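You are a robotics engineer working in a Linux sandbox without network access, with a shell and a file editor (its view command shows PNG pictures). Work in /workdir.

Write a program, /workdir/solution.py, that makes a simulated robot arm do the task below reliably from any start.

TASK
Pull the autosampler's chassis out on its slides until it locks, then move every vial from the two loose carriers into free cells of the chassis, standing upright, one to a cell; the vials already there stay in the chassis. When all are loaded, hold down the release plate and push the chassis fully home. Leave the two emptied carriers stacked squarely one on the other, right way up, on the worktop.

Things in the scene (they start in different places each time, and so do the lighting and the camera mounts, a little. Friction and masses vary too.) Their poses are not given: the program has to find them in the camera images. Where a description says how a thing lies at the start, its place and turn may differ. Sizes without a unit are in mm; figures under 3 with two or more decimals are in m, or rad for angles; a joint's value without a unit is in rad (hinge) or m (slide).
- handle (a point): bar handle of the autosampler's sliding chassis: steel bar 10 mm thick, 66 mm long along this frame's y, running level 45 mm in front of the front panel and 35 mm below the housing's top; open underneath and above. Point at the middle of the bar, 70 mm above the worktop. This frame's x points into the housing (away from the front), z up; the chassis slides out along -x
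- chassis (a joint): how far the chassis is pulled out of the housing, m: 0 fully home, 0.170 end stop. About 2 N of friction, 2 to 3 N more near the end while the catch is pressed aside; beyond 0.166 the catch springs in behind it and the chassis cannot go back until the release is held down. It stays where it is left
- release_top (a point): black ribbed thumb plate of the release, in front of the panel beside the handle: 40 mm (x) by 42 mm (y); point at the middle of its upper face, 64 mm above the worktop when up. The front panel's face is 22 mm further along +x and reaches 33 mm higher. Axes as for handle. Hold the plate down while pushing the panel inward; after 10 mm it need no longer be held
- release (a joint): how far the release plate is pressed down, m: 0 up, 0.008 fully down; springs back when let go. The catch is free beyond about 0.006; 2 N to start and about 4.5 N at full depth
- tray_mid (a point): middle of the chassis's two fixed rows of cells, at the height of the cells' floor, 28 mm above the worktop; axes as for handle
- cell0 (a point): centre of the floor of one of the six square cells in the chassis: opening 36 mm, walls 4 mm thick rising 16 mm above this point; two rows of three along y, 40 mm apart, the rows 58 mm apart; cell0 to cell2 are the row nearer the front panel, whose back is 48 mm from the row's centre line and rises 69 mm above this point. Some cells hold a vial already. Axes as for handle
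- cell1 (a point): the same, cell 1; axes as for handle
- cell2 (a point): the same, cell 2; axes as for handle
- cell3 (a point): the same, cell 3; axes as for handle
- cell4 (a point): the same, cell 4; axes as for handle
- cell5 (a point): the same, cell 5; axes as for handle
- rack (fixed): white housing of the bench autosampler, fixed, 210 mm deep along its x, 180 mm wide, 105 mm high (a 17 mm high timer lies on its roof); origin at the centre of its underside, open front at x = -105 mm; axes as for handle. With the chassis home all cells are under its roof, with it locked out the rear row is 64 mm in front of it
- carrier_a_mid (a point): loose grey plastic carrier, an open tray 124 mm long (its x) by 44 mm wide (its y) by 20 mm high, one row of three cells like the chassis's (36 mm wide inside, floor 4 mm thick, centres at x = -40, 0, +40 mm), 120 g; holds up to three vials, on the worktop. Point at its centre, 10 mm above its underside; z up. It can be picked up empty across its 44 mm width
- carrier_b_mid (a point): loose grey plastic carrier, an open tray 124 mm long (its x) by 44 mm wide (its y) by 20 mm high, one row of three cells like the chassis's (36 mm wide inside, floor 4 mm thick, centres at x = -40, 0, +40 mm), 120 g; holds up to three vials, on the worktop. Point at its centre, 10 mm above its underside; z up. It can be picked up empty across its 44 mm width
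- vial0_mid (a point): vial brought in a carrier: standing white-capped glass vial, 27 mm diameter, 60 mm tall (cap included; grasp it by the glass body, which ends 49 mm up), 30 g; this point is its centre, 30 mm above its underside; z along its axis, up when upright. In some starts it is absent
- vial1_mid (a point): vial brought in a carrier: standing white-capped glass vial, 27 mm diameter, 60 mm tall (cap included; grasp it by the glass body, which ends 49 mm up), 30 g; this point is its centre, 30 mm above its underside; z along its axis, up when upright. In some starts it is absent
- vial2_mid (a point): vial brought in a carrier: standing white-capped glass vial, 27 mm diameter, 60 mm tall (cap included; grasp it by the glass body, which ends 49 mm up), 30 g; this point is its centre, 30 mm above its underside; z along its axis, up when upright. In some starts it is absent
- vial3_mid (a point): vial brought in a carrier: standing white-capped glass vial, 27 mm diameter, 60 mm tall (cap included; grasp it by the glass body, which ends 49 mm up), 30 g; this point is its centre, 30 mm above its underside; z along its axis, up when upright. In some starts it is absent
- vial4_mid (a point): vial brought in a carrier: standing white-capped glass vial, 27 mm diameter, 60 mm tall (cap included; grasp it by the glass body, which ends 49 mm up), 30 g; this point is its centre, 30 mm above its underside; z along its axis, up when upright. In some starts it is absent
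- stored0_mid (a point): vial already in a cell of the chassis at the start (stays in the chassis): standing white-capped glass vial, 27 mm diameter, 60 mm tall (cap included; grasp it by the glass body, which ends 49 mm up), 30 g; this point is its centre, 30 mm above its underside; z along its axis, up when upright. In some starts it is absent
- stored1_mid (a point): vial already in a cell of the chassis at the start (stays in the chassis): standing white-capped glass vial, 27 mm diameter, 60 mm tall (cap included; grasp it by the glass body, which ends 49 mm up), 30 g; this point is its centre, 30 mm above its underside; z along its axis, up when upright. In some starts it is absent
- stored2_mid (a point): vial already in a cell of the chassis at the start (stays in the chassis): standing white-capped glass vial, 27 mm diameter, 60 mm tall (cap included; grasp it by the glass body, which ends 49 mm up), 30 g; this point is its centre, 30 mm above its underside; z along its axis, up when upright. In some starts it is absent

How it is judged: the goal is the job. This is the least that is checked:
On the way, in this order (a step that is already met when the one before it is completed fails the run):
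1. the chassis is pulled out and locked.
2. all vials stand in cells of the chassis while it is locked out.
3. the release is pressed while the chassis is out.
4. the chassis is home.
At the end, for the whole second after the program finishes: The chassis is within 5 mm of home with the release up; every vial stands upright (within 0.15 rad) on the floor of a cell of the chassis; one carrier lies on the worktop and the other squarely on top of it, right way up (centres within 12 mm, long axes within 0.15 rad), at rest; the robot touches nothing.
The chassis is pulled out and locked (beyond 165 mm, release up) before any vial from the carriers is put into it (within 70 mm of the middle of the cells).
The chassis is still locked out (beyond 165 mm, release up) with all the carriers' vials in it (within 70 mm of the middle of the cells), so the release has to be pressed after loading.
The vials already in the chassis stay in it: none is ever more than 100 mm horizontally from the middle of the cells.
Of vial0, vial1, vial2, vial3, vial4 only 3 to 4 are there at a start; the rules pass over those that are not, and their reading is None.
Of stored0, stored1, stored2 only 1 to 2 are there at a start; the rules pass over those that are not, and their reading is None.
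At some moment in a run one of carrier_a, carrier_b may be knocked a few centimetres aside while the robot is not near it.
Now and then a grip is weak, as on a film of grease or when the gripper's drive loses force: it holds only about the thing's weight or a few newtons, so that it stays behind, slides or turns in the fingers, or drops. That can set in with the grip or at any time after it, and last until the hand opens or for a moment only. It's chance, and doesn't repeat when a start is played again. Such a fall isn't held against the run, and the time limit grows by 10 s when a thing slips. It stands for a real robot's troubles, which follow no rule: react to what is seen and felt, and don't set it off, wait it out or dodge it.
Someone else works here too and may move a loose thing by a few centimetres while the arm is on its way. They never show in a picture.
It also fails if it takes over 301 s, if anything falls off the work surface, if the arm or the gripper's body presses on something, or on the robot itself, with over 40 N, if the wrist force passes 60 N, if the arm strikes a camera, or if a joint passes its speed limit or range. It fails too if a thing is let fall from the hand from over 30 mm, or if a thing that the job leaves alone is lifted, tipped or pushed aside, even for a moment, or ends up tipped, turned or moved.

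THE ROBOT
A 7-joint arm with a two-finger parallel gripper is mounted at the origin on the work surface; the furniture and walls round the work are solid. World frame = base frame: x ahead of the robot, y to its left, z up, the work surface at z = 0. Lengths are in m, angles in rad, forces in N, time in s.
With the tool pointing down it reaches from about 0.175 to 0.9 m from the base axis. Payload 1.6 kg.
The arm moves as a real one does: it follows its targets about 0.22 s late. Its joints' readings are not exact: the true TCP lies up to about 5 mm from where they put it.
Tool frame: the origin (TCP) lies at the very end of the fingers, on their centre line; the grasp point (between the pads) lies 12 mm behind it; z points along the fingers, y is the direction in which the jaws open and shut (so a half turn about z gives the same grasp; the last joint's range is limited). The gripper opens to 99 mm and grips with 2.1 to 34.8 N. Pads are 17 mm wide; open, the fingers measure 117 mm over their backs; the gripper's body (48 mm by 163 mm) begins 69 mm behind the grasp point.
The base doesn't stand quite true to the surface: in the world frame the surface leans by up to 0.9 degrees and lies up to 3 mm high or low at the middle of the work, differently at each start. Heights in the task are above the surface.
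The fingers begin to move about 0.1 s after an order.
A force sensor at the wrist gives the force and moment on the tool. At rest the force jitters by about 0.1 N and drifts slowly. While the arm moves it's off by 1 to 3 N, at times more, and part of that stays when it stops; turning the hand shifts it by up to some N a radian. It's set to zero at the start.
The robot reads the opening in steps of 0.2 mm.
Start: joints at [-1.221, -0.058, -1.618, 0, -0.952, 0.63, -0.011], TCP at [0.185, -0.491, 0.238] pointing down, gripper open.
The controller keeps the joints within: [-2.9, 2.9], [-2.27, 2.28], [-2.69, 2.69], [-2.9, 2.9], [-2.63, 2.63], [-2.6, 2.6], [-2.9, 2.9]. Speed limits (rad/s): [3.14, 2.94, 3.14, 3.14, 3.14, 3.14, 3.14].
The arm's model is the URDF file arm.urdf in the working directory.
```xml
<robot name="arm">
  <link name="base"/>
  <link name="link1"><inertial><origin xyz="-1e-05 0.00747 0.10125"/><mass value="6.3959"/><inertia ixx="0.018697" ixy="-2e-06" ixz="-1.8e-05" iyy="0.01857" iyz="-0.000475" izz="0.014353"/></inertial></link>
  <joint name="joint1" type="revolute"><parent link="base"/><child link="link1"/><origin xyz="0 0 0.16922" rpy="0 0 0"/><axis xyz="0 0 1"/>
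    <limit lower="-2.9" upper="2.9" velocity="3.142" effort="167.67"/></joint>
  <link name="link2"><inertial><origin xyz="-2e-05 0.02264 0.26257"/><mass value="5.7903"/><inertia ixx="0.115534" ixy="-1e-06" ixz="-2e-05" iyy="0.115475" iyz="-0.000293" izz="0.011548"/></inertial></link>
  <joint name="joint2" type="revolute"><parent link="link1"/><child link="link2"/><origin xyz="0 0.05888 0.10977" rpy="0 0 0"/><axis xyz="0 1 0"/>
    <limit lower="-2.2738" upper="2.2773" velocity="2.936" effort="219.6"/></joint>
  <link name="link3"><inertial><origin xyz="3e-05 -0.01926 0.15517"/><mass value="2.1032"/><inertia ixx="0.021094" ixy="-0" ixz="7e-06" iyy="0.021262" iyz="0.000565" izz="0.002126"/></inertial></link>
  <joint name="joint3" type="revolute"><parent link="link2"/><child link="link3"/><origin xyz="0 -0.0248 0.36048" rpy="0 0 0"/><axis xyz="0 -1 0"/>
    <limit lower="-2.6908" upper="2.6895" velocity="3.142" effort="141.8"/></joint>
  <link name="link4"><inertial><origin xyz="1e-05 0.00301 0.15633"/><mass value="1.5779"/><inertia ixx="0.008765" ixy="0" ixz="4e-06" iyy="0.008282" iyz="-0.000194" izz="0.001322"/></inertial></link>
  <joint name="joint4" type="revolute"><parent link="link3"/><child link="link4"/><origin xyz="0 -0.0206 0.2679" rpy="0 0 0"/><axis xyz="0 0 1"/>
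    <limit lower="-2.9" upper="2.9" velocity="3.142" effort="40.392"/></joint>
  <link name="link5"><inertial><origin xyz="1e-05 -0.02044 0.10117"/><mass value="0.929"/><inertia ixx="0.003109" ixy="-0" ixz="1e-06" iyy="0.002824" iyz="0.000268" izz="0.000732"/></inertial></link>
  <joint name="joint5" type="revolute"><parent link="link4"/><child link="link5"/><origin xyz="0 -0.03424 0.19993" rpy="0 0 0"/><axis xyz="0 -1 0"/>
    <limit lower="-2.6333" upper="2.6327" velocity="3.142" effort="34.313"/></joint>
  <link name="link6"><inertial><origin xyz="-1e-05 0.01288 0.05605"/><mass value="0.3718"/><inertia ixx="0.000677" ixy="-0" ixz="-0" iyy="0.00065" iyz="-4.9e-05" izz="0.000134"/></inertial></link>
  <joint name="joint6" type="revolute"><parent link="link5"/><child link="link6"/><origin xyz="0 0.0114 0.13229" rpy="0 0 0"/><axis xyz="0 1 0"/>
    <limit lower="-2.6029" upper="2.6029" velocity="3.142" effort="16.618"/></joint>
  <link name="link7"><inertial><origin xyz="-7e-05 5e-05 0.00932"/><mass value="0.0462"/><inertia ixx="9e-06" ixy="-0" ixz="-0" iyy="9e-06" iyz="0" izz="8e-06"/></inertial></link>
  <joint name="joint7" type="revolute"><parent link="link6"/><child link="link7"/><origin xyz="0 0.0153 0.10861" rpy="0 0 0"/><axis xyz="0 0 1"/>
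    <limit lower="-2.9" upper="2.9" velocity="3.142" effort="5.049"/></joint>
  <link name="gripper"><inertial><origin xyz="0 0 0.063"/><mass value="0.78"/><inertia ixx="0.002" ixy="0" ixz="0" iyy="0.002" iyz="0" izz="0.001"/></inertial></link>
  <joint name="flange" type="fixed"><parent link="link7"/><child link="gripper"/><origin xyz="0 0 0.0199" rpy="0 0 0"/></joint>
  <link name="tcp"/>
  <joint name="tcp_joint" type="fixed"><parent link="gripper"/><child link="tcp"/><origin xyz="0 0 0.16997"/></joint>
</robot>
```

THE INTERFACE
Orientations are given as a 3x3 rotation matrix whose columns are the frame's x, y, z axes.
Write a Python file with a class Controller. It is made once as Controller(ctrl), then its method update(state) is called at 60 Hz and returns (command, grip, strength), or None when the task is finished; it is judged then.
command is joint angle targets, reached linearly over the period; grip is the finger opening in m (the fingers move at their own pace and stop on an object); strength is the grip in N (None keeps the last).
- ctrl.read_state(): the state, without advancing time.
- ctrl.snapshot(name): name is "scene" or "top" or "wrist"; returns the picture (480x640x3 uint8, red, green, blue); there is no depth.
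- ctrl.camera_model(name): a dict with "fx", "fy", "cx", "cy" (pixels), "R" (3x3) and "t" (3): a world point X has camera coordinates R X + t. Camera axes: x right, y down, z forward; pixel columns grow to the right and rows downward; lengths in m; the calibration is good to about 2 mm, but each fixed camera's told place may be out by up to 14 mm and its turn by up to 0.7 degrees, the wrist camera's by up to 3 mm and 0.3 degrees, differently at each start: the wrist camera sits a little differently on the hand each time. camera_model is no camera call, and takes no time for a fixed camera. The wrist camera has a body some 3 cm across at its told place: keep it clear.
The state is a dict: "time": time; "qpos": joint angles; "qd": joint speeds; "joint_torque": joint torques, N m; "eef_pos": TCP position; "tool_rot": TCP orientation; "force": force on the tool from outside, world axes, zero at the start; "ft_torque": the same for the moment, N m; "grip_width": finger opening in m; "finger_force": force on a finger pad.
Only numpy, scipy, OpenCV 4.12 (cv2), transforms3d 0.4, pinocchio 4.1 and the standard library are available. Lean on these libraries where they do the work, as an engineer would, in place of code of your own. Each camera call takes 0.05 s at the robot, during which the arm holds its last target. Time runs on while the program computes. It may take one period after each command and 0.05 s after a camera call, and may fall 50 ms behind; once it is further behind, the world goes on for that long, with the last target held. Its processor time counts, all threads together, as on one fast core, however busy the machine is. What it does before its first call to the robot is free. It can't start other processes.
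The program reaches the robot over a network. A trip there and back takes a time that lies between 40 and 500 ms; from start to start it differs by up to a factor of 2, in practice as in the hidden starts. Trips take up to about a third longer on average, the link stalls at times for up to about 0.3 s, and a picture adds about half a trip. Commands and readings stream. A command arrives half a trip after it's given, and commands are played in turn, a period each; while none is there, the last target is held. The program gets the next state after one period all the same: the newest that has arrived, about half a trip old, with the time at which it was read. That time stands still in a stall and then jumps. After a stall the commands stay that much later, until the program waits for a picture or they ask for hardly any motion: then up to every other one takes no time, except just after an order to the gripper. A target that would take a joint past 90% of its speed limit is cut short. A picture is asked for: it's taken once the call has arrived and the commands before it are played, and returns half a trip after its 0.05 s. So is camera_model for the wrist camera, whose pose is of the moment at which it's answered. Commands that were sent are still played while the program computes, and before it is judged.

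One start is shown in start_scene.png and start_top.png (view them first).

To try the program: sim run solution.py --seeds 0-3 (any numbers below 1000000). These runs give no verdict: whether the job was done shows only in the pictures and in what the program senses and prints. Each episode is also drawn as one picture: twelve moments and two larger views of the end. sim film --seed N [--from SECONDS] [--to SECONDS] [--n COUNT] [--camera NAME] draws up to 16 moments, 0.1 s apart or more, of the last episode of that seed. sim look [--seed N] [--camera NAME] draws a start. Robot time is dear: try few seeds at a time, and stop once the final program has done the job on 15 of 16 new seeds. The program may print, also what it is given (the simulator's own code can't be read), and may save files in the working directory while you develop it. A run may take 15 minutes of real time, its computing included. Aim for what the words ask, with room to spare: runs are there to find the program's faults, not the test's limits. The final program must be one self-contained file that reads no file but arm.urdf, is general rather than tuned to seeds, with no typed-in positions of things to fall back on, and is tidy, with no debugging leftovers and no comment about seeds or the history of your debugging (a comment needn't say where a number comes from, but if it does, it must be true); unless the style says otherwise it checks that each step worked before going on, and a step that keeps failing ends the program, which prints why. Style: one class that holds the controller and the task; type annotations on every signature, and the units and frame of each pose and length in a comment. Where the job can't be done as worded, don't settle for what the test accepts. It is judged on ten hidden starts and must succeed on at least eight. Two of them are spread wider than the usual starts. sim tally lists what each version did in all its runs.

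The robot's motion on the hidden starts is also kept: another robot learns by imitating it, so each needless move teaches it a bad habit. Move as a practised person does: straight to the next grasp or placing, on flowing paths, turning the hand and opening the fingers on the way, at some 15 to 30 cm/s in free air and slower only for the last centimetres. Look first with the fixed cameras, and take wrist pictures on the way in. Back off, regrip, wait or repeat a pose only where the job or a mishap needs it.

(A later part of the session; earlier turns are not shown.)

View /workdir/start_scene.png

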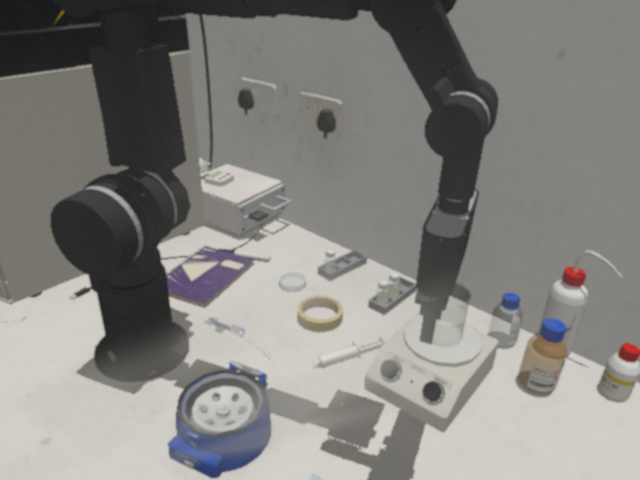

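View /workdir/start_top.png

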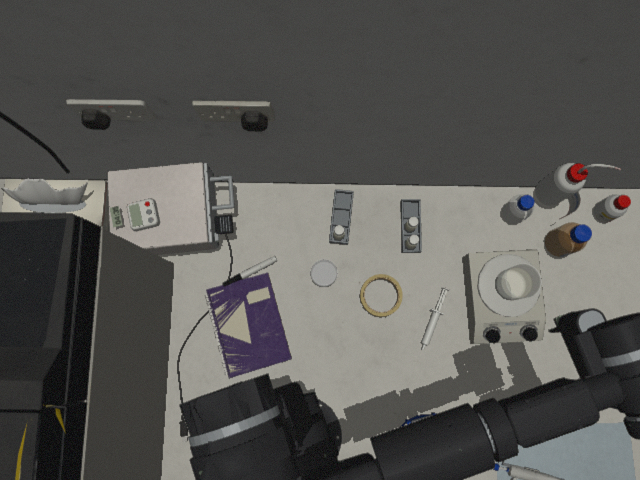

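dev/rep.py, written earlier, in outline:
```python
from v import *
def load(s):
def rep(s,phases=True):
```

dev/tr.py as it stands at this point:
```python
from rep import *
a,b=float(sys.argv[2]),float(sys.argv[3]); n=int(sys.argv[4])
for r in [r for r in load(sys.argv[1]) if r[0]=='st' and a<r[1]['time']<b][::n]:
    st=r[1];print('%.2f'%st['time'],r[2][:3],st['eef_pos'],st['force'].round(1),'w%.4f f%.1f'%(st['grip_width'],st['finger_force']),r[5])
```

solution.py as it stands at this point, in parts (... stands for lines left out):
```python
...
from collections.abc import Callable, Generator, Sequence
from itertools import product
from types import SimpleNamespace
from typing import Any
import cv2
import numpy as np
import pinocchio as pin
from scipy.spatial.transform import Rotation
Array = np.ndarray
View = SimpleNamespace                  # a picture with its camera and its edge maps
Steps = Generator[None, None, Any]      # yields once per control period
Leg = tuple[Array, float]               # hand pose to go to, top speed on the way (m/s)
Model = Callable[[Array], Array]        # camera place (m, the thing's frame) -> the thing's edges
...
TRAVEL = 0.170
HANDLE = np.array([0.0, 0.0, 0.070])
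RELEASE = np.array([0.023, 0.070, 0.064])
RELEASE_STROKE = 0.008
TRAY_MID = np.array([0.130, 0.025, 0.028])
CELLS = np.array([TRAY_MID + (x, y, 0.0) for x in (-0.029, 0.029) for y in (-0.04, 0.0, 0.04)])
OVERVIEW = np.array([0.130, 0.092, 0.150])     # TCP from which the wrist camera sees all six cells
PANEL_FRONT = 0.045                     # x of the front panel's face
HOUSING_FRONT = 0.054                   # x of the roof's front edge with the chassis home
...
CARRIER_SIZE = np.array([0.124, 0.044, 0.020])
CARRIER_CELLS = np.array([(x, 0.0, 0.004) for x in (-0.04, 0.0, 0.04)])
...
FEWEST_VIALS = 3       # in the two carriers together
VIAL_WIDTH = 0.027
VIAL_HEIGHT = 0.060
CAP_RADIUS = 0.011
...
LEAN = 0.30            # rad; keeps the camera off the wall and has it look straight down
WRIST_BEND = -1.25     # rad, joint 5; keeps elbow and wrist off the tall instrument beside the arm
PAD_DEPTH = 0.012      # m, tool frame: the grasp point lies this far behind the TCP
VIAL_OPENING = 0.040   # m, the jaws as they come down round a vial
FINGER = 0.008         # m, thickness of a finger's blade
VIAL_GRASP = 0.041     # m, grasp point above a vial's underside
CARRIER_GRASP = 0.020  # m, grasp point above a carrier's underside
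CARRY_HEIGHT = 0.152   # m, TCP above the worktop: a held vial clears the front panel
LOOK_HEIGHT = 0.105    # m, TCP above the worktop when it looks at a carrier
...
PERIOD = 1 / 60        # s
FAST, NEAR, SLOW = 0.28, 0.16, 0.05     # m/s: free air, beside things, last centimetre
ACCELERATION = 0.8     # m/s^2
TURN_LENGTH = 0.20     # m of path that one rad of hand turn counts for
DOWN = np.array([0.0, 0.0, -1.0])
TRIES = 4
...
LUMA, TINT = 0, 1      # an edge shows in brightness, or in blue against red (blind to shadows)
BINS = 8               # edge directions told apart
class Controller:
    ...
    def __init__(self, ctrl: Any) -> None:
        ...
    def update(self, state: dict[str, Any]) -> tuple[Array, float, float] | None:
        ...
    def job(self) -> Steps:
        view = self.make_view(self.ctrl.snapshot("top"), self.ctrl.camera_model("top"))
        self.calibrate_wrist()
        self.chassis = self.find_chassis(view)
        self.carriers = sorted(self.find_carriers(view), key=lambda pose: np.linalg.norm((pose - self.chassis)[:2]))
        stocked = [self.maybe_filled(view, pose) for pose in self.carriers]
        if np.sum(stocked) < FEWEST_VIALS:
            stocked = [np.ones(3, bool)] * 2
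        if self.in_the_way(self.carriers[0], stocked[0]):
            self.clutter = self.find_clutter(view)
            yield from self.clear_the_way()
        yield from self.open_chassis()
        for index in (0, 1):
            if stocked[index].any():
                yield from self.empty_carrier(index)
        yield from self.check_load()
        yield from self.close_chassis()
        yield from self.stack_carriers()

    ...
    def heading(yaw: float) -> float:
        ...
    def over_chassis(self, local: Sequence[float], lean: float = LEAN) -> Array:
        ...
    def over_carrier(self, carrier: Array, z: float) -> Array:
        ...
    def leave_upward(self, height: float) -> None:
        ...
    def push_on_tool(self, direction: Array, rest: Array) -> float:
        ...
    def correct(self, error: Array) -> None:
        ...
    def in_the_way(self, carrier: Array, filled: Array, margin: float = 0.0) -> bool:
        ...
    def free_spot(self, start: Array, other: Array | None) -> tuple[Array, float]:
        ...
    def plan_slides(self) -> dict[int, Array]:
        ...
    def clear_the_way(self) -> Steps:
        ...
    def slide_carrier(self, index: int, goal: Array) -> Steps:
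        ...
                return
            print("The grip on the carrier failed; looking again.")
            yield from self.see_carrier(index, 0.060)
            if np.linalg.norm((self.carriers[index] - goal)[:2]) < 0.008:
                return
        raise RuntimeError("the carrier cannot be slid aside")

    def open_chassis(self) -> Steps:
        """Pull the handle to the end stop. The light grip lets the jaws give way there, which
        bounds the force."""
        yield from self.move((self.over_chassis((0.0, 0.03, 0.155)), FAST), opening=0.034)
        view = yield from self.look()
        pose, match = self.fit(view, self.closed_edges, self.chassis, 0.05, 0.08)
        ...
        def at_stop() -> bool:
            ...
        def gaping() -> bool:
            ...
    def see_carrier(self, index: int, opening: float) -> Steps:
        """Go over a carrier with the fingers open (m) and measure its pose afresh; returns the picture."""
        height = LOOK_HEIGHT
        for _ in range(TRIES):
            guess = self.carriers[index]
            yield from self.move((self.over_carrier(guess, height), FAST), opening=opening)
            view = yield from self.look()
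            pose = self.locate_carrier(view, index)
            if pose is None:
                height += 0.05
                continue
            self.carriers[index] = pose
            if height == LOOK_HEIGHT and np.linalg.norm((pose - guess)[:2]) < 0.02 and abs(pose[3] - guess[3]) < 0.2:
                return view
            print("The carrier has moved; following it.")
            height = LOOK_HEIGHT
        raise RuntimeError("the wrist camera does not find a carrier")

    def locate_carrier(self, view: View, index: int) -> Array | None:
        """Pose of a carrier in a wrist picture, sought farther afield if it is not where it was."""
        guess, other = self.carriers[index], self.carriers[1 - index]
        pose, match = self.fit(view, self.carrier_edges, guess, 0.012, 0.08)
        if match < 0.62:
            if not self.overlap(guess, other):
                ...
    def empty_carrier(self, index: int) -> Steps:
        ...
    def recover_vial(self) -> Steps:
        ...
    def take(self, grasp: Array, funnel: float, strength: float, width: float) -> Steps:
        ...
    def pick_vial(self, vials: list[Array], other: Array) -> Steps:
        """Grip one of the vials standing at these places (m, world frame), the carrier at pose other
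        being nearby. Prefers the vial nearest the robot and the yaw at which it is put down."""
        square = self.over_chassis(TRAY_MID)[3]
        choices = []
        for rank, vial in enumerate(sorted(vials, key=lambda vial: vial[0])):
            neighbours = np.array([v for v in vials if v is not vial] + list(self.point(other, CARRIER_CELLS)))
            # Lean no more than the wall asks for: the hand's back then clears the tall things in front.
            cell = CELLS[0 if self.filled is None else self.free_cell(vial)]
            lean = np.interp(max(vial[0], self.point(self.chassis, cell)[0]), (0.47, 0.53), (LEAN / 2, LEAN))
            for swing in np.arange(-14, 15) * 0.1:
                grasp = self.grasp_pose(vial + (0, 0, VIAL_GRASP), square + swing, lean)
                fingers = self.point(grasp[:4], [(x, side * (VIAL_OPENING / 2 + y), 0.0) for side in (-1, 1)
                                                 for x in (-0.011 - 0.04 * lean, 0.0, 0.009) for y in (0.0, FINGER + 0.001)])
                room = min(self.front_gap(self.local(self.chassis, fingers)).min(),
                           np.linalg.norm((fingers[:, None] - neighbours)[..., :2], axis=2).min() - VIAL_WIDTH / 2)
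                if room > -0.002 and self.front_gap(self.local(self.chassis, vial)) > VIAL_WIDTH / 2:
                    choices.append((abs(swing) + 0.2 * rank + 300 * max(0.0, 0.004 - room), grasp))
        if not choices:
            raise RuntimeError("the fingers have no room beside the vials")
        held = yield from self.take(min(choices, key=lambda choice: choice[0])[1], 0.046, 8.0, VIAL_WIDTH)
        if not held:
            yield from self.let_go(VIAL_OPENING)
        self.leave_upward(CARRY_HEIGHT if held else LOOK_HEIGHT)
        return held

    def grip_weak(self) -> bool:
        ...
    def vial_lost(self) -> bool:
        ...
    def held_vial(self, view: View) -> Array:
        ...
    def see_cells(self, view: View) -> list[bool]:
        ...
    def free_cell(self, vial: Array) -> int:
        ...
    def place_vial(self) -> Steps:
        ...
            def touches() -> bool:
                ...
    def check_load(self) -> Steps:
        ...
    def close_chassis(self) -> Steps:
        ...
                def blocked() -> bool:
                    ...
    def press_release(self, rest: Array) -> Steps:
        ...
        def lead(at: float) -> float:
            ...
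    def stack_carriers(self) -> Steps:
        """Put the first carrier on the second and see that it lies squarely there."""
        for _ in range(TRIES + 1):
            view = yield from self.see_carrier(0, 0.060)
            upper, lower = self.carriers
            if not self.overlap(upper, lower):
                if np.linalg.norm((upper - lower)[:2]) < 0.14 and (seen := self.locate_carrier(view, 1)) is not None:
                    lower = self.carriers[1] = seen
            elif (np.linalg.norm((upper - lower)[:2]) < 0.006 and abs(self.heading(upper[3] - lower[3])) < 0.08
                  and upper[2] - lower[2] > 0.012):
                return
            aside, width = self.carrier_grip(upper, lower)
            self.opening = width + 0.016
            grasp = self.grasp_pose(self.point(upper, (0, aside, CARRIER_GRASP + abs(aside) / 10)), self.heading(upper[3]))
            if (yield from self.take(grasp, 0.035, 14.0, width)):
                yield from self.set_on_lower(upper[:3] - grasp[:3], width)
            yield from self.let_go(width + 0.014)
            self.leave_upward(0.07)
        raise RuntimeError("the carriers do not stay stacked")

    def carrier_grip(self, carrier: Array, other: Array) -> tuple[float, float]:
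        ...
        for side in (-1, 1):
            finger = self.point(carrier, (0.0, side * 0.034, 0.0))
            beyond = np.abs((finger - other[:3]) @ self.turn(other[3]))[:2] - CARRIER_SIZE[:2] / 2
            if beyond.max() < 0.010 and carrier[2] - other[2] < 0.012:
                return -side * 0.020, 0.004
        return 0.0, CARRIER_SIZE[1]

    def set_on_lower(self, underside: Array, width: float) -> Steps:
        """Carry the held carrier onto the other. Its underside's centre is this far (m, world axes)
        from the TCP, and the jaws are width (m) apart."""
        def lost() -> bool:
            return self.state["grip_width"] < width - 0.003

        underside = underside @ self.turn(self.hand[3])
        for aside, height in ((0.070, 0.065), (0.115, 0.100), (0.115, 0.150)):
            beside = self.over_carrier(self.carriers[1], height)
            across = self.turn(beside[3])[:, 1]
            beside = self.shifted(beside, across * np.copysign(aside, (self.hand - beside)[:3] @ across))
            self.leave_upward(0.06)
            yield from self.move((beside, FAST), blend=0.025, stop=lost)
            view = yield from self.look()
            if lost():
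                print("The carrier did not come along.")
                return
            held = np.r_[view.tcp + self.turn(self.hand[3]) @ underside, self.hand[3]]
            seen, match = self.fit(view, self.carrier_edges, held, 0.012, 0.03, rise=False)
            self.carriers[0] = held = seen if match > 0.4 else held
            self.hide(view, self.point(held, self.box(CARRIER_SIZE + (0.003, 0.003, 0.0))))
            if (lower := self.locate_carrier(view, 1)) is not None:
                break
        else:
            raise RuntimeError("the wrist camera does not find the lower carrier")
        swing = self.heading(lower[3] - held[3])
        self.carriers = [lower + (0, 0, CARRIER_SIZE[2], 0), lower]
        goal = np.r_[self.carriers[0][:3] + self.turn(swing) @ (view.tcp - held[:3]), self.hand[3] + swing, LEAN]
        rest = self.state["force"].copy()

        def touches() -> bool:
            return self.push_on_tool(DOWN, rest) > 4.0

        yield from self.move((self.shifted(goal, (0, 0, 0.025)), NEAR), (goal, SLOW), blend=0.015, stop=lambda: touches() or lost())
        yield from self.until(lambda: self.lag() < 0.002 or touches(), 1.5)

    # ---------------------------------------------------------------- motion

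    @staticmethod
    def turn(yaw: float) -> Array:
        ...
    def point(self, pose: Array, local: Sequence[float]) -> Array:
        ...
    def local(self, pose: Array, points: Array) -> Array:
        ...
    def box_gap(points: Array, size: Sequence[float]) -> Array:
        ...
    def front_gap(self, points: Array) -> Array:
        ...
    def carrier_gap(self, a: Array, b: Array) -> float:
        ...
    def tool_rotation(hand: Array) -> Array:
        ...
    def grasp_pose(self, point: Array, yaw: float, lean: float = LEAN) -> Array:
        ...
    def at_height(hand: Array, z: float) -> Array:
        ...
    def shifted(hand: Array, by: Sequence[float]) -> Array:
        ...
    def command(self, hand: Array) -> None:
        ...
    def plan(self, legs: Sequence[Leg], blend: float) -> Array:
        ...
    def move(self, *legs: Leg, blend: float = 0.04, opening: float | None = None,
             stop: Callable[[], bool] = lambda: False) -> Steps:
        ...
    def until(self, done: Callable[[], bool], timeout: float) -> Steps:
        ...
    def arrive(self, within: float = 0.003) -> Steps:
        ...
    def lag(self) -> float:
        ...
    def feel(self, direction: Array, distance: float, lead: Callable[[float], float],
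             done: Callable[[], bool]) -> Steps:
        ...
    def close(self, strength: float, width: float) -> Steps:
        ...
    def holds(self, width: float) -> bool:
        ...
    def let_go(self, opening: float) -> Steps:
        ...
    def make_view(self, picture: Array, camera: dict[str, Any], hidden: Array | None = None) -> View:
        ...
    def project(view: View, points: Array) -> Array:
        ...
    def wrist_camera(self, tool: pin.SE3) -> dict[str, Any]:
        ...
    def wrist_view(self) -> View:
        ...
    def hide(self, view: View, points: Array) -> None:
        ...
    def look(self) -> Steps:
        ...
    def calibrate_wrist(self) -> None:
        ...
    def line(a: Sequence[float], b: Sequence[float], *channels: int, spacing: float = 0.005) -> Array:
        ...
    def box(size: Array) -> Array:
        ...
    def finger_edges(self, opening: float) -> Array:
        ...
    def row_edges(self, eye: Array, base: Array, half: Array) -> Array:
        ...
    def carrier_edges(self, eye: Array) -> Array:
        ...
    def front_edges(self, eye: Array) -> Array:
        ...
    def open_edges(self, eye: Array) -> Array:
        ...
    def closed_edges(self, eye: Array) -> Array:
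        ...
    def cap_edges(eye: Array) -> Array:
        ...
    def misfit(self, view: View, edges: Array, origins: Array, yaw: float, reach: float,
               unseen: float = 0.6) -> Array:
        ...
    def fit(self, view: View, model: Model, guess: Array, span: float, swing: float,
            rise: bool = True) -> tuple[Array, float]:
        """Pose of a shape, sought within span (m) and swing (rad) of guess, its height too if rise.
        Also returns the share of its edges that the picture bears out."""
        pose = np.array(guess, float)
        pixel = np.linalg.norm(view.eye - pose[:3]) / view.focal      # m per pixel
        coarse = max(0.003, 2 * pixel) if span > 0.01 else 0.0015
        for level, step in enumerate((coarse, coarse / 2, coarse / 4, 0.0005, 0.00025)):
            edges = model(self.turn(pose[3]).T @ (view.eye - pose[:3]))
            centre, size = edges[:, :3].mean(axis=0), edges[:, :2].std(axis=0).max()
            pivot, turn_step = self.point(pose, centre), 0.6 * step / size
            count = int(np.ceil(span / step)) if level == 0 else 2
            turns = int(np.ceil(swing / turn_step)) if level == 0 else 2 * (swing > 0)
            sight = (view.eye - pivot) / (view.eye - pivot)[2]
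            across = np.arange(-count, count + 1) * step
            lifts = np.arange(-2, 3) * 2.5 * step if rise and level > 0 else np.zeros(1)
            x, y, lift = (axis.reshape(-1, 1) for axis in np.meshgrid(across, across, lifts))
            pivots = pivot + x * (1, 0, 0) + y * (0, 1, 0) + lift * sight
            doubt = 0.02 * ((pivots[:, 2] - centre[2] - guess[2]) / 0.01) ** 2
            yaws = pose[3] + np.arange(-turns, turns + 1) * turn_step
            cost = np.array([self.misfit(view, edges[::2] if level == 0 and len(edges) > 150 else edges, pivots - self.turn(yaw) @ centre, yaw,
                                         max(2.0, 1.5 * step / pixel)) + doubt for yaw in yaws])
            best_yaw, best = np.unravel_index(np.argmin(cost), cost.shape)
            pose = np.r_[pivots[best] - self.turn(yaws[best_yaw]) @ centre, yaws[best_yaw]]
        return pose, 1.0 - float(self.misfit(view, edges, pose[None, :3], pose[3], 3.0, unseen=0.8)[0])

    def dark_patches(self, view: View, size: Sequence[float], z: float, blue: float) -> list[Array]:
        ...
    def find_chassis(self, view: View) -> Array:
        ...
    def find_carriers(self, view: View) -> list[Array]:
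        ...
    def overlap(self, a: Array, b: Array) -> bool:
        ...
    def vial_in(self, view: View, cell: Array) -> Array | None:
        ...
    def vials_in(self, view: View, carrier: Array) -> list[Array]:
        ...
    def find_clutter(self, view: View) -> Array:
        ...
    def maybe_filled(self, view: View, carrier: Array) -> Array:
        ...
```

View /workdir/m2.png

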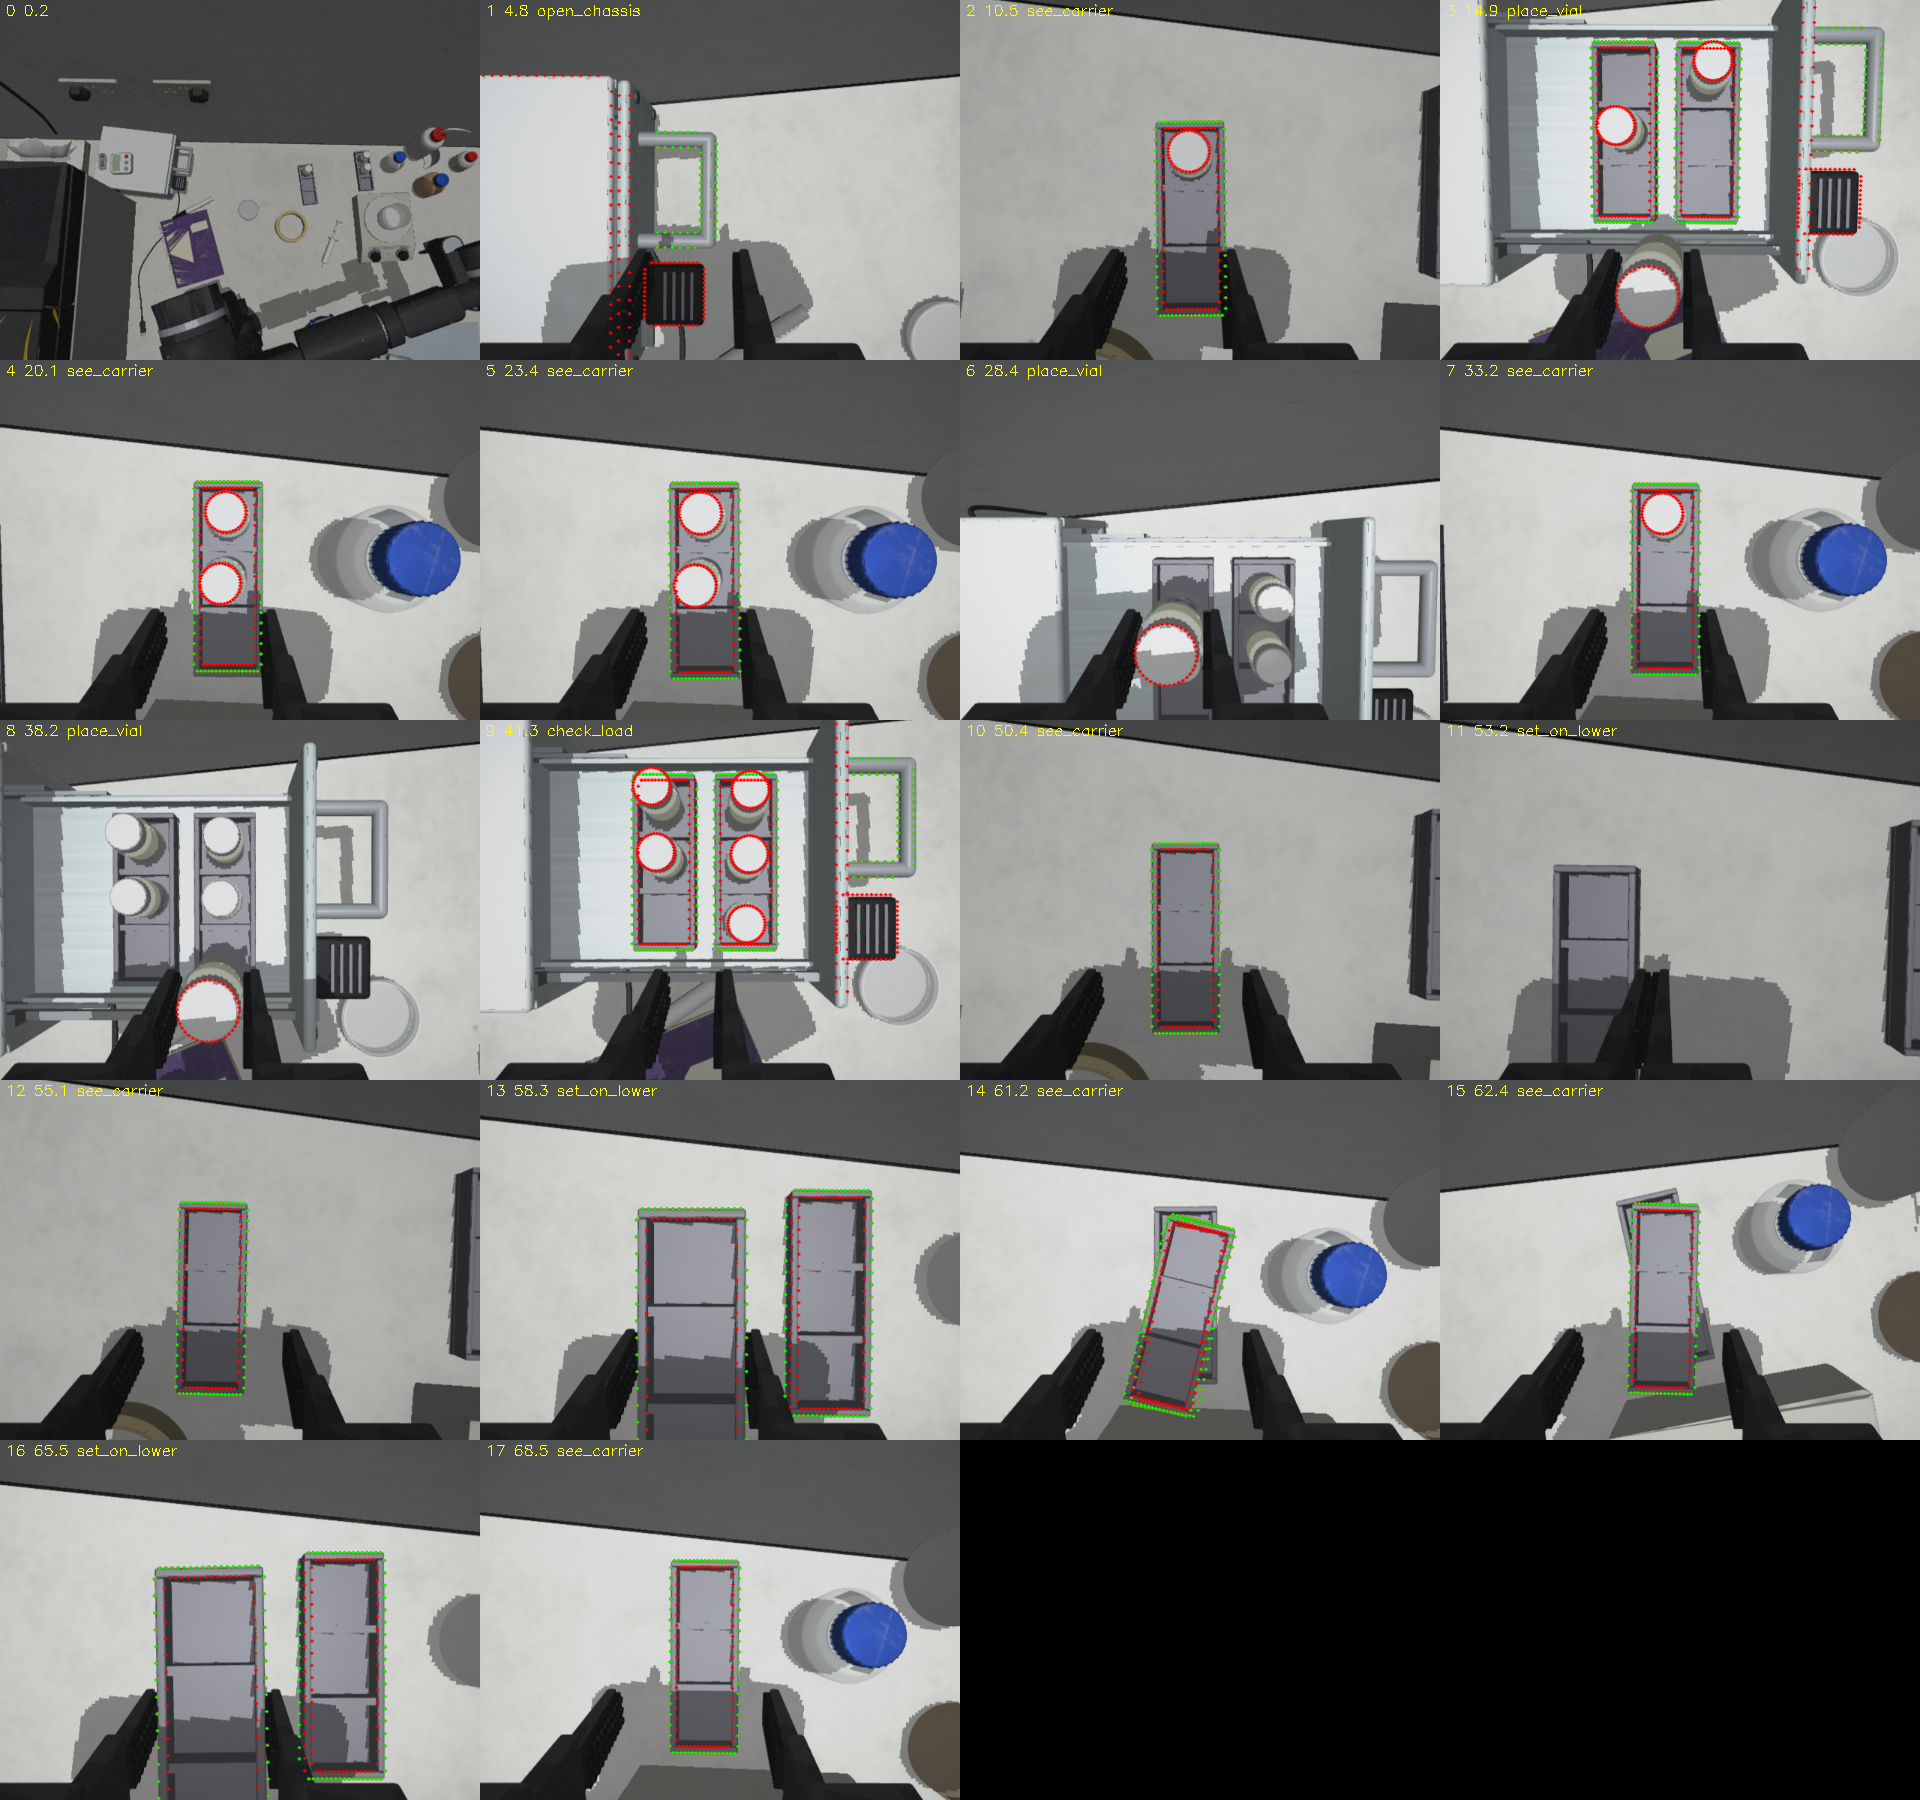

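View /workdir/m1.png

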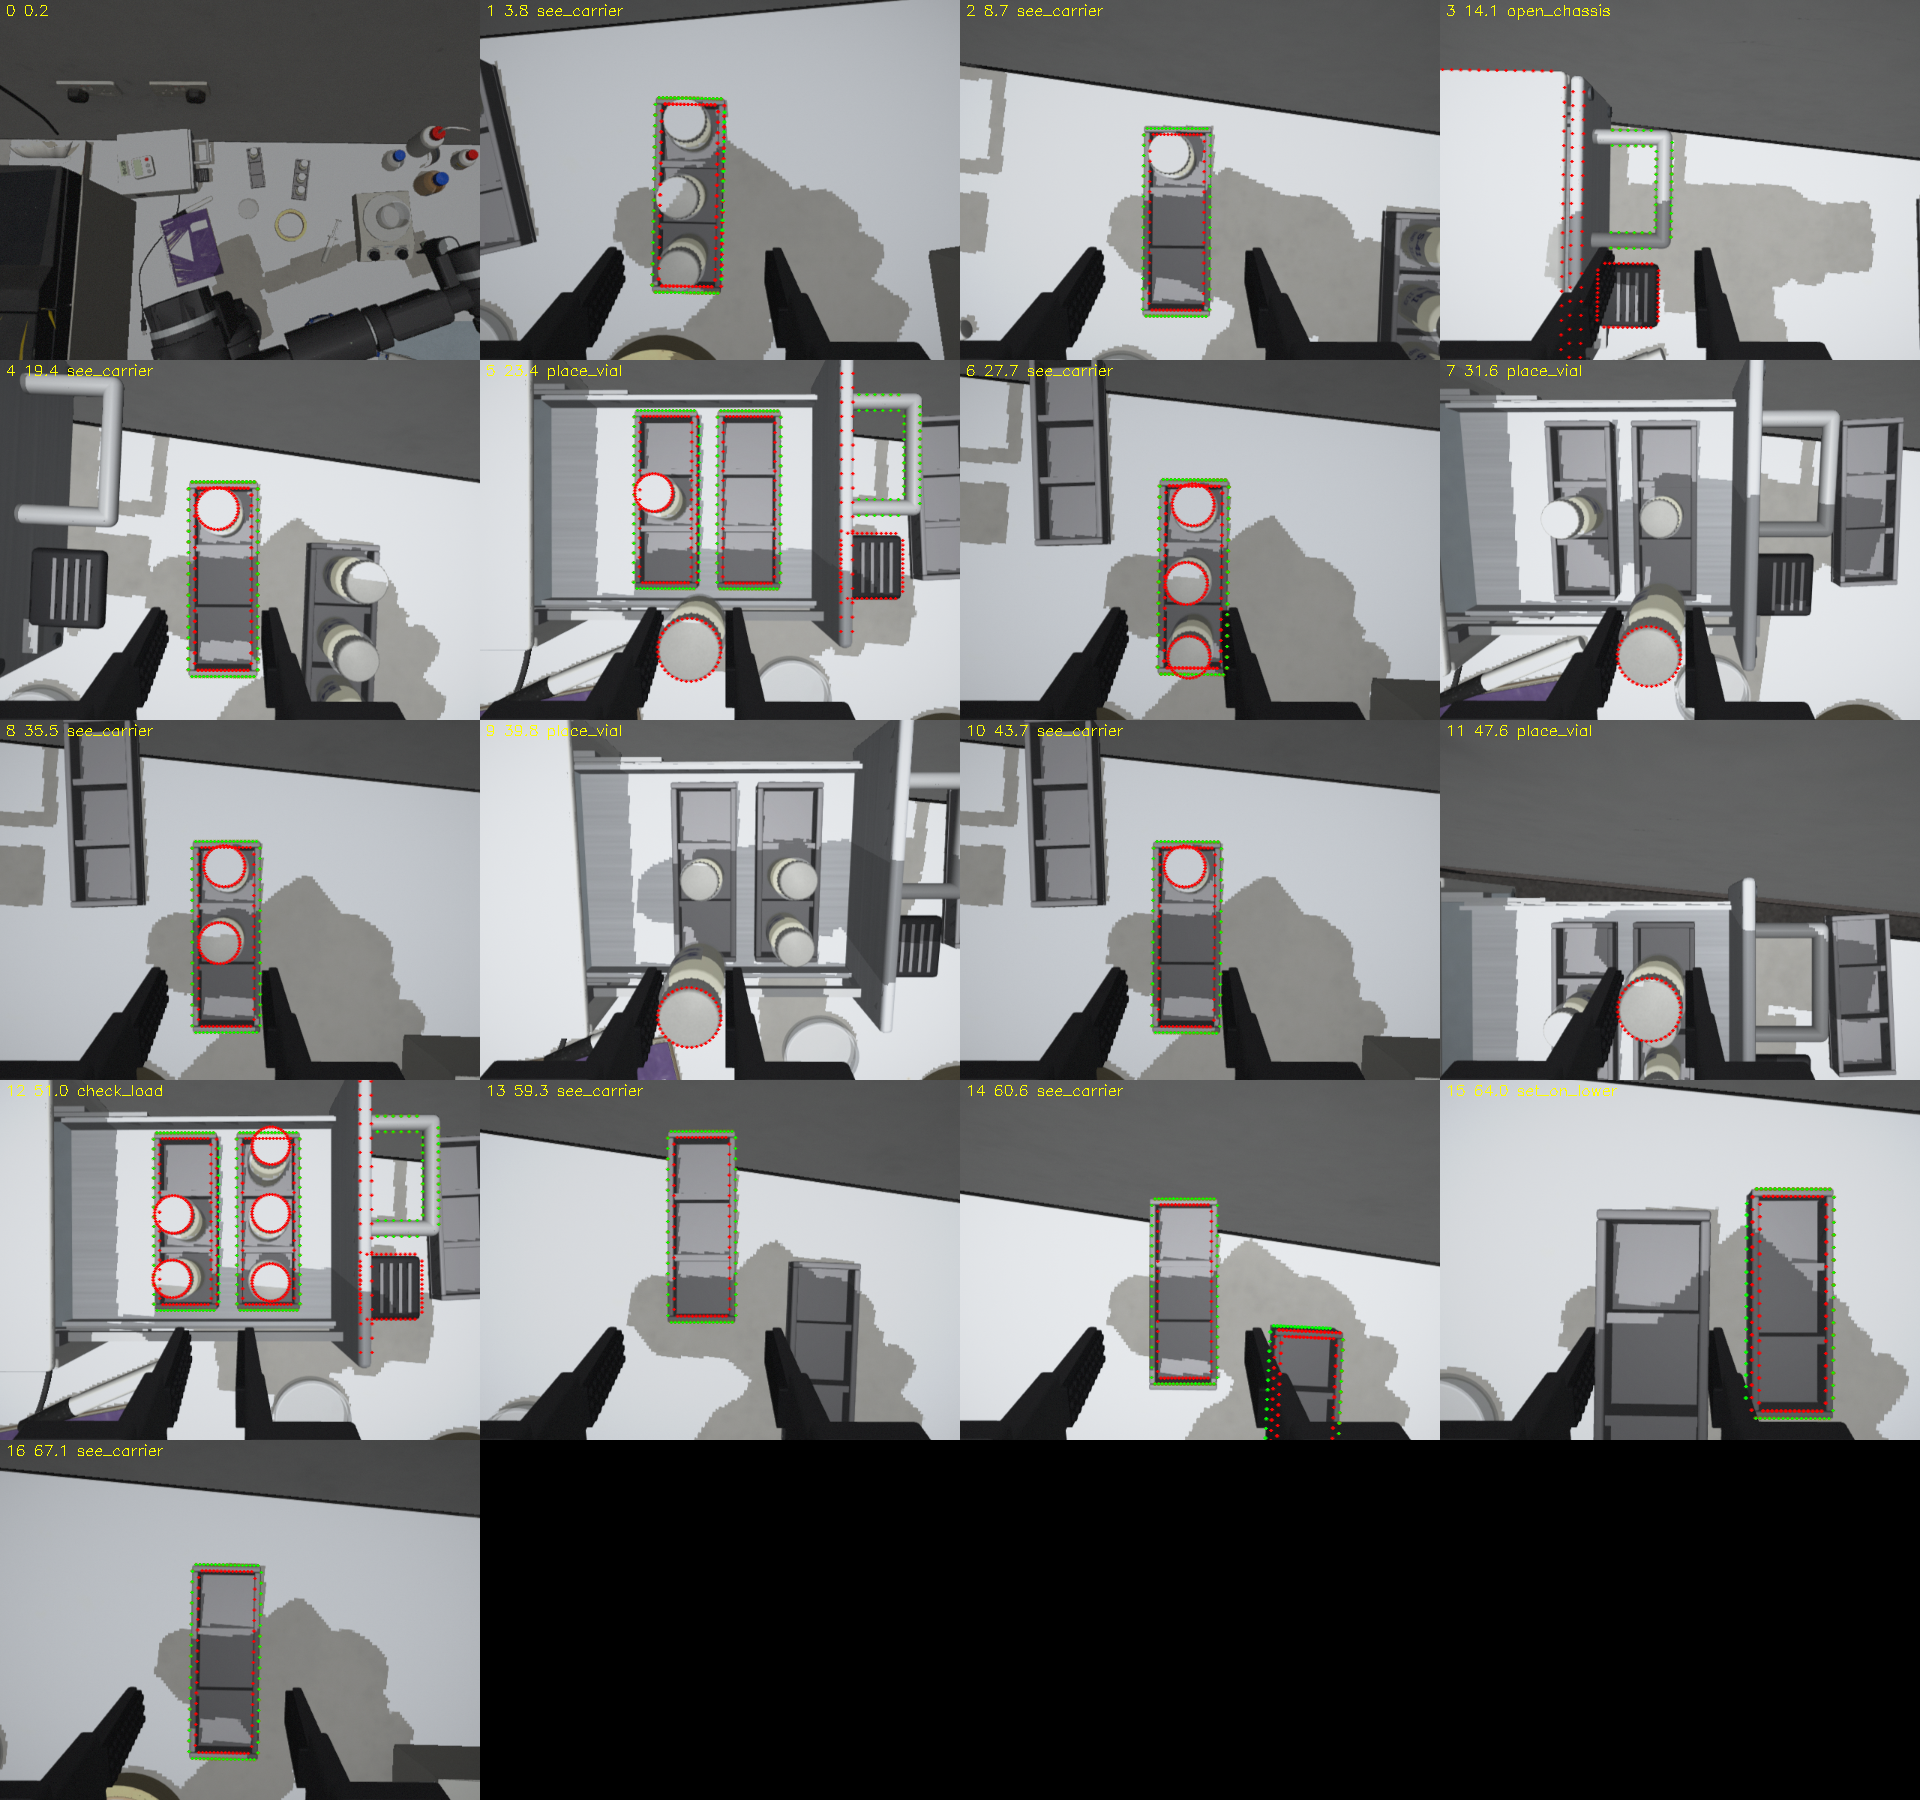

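```bash
cd /workdir; cat > dev/t5.py <<'E'
from rep import *
rng=np.random.default_rng(0); bad=0;n=0;T=0; ms={}
for f in sorted(glob.glob('data/s*.pkl')):
    if 'start' in f: continue
    s=f[6:-4]; L=load(s); cams={r[1]:r[2] for r in L if r[0]=='cam'}
    for r in L:
        if r[0]=='pic' and r[1]=='wrist':
            F.im=r[2];F.st=r[3];first=True;t=r[3]['time']
            if r[4]=='update': D['wrist']=(0,cams['wrist']);c.calibrate_wrist()
            else: v=c.wrist_view(); who=r[4]
        elif r[0]=='fit' and r[8] in('locate_carrier','see_cells','open_chassis') and r[7]>.5 and first and who!='set_on_lower':
            first=False; m=getattr(c,r[1].replace('tray','open')); span,sw,e={'l':(.012,.08,.008),'s':(.005,.01,.002),'o':(.05,.08,.02)}[r[8][0]]
            g0=r[6] if r[8][0]!='s' else r[2]
            t0=time.process_time();R=[c.fit(v,m,g0+rng.uniform(-1,1,4)*(e,e,min(e,.008),sw*.6),span,sw) for k in range(5)];T+=time.process_time()-t0
            P=np.array([x[0] for x in R]); q=np.array([x[1] for x in R]); d=np.abs(P-P[q.argmax()]).max(0)*1000; n+=1; ms.setdefault(r[8],[]).append(q.min())
            if d[:2].max()>1.3 or d[2]>2.6 or d[3]>15: bad+=1; print(s,round(t,1),r[8],d.round(1),q.round(2))
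print(bad,n,T/n/5,{k:np.percentile(x,[0,10,50]).round(2) for k,x in ms.items()})
E
python dev/t5.py | tail -12; python - <<'E'
exec(open('dev/ed.py').read())
between("        coarse = max(0.003","            edges = model(",'''        # Per round: grid step (m), steps to either side, steps of twice the size up and down.
        coarse = max(0.003, 2 * pixel) if span > 0.01 else 0.0015
        rounds = ((coarse, int(np.ceil(span / coarse)), 0), (coarse / 3, 4, round(0.018 / coarse)), (0.0005, 2, 2), (0.00025, 2, 2))
        for level, (step, count, levels) in enumerate(rounds):
''')
rep("            count = int(np.ceil(span / step)) if level == 0 else 2\n","")
rep("np.arange(-2, 3) * 2.5 * step if rise and level > 0 else np.zeros(1)","np.arange(-levels, levels + 1) * 2 * step if rise else np.zeros(1)")
between("            cost = np.array([self.misfit","            best_yaw, best",'''            sample = edges[::2] if level == 0 and len(edges) > 150 else edges
            cost = doubt + [self.misfit(view, sample, pivots - self.turn(yaw) @ centre, yaw, max(2.5, 1.5 * step / pixel))
                            for yaw in yaws]
''')
rep("(0.47, 0.53), (LEAN / 2, LEAN))","(0.47, 0.58), (0.15, 0.43))")
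rep("((0.070, 0.065), (0.115, 0.100), (0.115, 0.150))","((0.075, 0.090), (0.120, 0.120), (0.120, 0.170))")
rep("""            self.leave_upward(0.06)
            yield from self.move((beside, FAST), blend=0.025, stop=lost)
            view = yield from self.look()
            if lost():
""","""            self.leave_upward(0.085)
            if (yield from self.move((beside, FAST), stop=lost)):
                view = yield from self.look()
            if lost():
""")
rep("self.move((self.shifted(goal, (0, 0, 0.025)), NEAR), (goal, SLOW), blend=0.015, stop","self.move((self.shifted(goal, (0, 0, 0.050)), NEAR), (self.shifted(goal, (0, 0, 0.012)), NEAR), (goal, SLOW),\n                             blend=0.02, stop")
save()
E
python dev/t5.py; python dev/tr.py 260 21.6 22.3 4;  python dev/tr.py 260 51.9 52.5 4
```

```text
1 26.2 locate_carrier [2.2 0.4 6.9 3.5] [0.69 0.69 0.69 0.62 0.69]
252 31.9 locate_carrier [1.3 0.8 7.3 2.5] [0.77 0.78 0.77 0.74 0.77]
252 54.4 locate_carrier [1.8 0.7 7.3 4.5] [0.81 0.82 0.81 0.76 0.81]
260 50.4 locate_carrier [1.4 0.6 7.4 2.4] [0.83 0.84 0.84 0.67 0.84]
284 8.7 locate_carrier [1.1 0.1 3.2 2.8] [0.66 0.64 0.64 0.65 0.65]
284 60.6 locate_carrier [1.7 0.2 8.3 2.6] [0.69 0.69 0.67 0.76 0.68]
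4 54.5 locate_carrier [1.6 0.2 7.1 3.3] [0.78 0.8  0.8  0.8  0.8 ]
5 10.0 locate_carrier [ 1.1  0.4  4.6 10.1] [0.68 0.65 0.67 0.67 0.68]
5 25.9 locate_carrier [2.7 0.7 5.  4.3] [0.66 0.66 0.66 0.57 0.57]
5 34.8 locate_carrier [1.  0.4 4.  9.4] [0.7  0.7  0.7  0.69 0.7 ]
10 93 0.02012299347956989 {'open_chassis': array([0.51, 0.56, 0.59]), 'locate_carrier': array([0.56, 0.63, 0.74]), 'see_cells': array([0.52, 0.54, 0.63])}
1 51.5 locate_carrier [0.1 1.4 3.6 6.1] [0.64 0.67 0.67 0.67 0.65]
111 29.2 locate_carrier [ 0.1  0.1  0.4 19.3] [0.63 0.69 0.69 0.69 0.69]
252 31.9 locate_carrier [2.3 1.2 6.5 2.5] [0.77 0.78 0.77 0.77 0.7 ]
284 8.7 locate_carrier [1.1 0.3 3.2 5. ] [0.64 0.65 0.66 0.65 0.66]
284 60.6 locate_carrier [1.5 0.1 8.4 1.9] [0.68 0.76 0.76 0.76 0.75]
5 17.9 locate_carrier [1.1 0.3 3.4 5.5] [0.69 0.68 0.68 0.69 0.69]
5 34.8 locate_carrier [ 1.2  0.8  4.5 10. ] [0.7  0.69 0.7  0.7  0.69]
7 93 0.04468167877204305 {'open_chassis': array([0.52, 0.56, 0.6 ]), 'locate_carrier': array([0.56, 0.64, 0.75]), 'see_cells': array([0.52, 0.54, 0.63])}
21.62 [ 0.4924 -0.3945  0.0309] [ 0.4926 -0.395   0.0322] [ 0.1 -0.2  0.2] w0.0341 f0.0 empty_carrier/pick_vial/take/close/until
21.68 [ 0.4924 -0.3945  0.0323] [ 0.4927 -0.3949  0.032 ] [-0.2  0.4  3.6] w0.0265 f8.0 empty_carrier/place_vial/move
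21.74 [ 0.4924 -0.3945  0.0364] [ 0.4927 -0.3949  0.0319] [-0.6  0.5  5. ] w0.0265 f8.0 empty_carrier/place_vial/move
21.81 [ 0.4924 -0.3945  0.0444] [ 0.4927 -0.3949  0.0319] [-0.8  0.6  5.2] w0.0265 f8.0 empty_carrier/place_vial/move
21.88 [ 0.4924 -0.3945  0.0559] [ 0.4927 -0.3948  0.0317] [-0.6  0.   0. ] w0.0265 f3.4 empty_carrier/place_vial/move
21.93 [ 0.4924 -0.3945  0.071 ] [ 0.4926 -0.3948  0.0316] [-0.  -0.4 -0.2] w0.0265 f1.4 empty_carrier/place_vial/move
22.02 [ 0.4924 -0.3945  0.0892] [ 0.492  -0.394   0.0323] [ 0.1 -0.1 -0.6] w0.0265 f1.3 empty_carrier/place_vial/move
22.07 [ 0.4924 -0.3945  0.1076] [ 0.4915 -0.3934  0.0341] [-0.2 -0.1 -0.5] w0.0265 f1.3 empty_carrier/place_vial/move
22.14 [ 0.4925 -0.3936  0.1229] [ 0.4911 -0.393   0.0407] [ 0.  -0.2 -1.3] w0.0265 f1.3 empty_carrier/place_vial/move
22.21 [ 0.4926 -0.39    0.1343] [ 0.4913 -0.3933  0.0509] [-0.7  0.2 -0.9] w0.0263 f1.3 empty_carrier/place_vial/move
22.27 [ 0.4927 -0.3858  0.1405] [ 0.4919 -0.3938  0.0647] [-0.1 -1.5 -0. ] w0.0105 f0.0 empty_carrier/see_carrier/move
51.91 [ 0.4468 -0.2216  0.011 ] [ 0.4474 -0.222   0.0126] [-0.3 -0.1 -0.1] w0.0527 f0.0 stack_carriers/take/close/until
51.97 [ 0.4468 -0.2216  0.0121] [ 0.4474 -0.2219  0.0123] [-1.8 -0.1  5.9] w0.0439 f14.0 stack_carriers/set_on_lower/move
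52.04 [ 0.4468 -0.2216  0.0165] [ 0.4474 -0.2219  0.0123] [-2.   0.3  7.8] w0.0439 f14.0 stack_carriers/set_on_lower/move
52.12 [ 0.4468 -0.2216  0.0245] [ 0.4474 -0.2219  0.0123] [-0.2 -0.2  0.4] w0.0439 f10.5 stack_carriers/set_on_lower/move
52.17 [ 0.4468 -0.2216  0.036 ] [ 0.4473 -0.2219  0.0121] [-0.1  0.   0. ] w0.0441 f3.7 stack_carriers/set_on_lower/move
52.24 [ 0.4471 -0.2233  0.0465] [ 0.4472 -0.2218  0.012 ] [ 0.3 -0.5 -0.3] w0.0441 f3.4 stack_carriers/set_on_lower/move
52.32 [ 0.4479 -0.2276  0.0539] [ 0.4464 -0.2211  0.0128] [-0.6 -0.5 -0.8] w0.0439 f3.4 stack_carriers/set_on_lower/move
52.38 [ 0.4493 -0.2347  0.0591] [ 0.4455 -0.2208  0.0153] [-0.   0.1 -0.3] w0.0441 f3.4 stack_carriers/set_on_lower/move
52.44 [ 0.4513 -0.2456  0.0619] [ 0.4449 -0.2206  0.0213] [-0.6 -0.6 -0.8] w0.0439 f3.3 stack_carriers/set_on_lower/move
```

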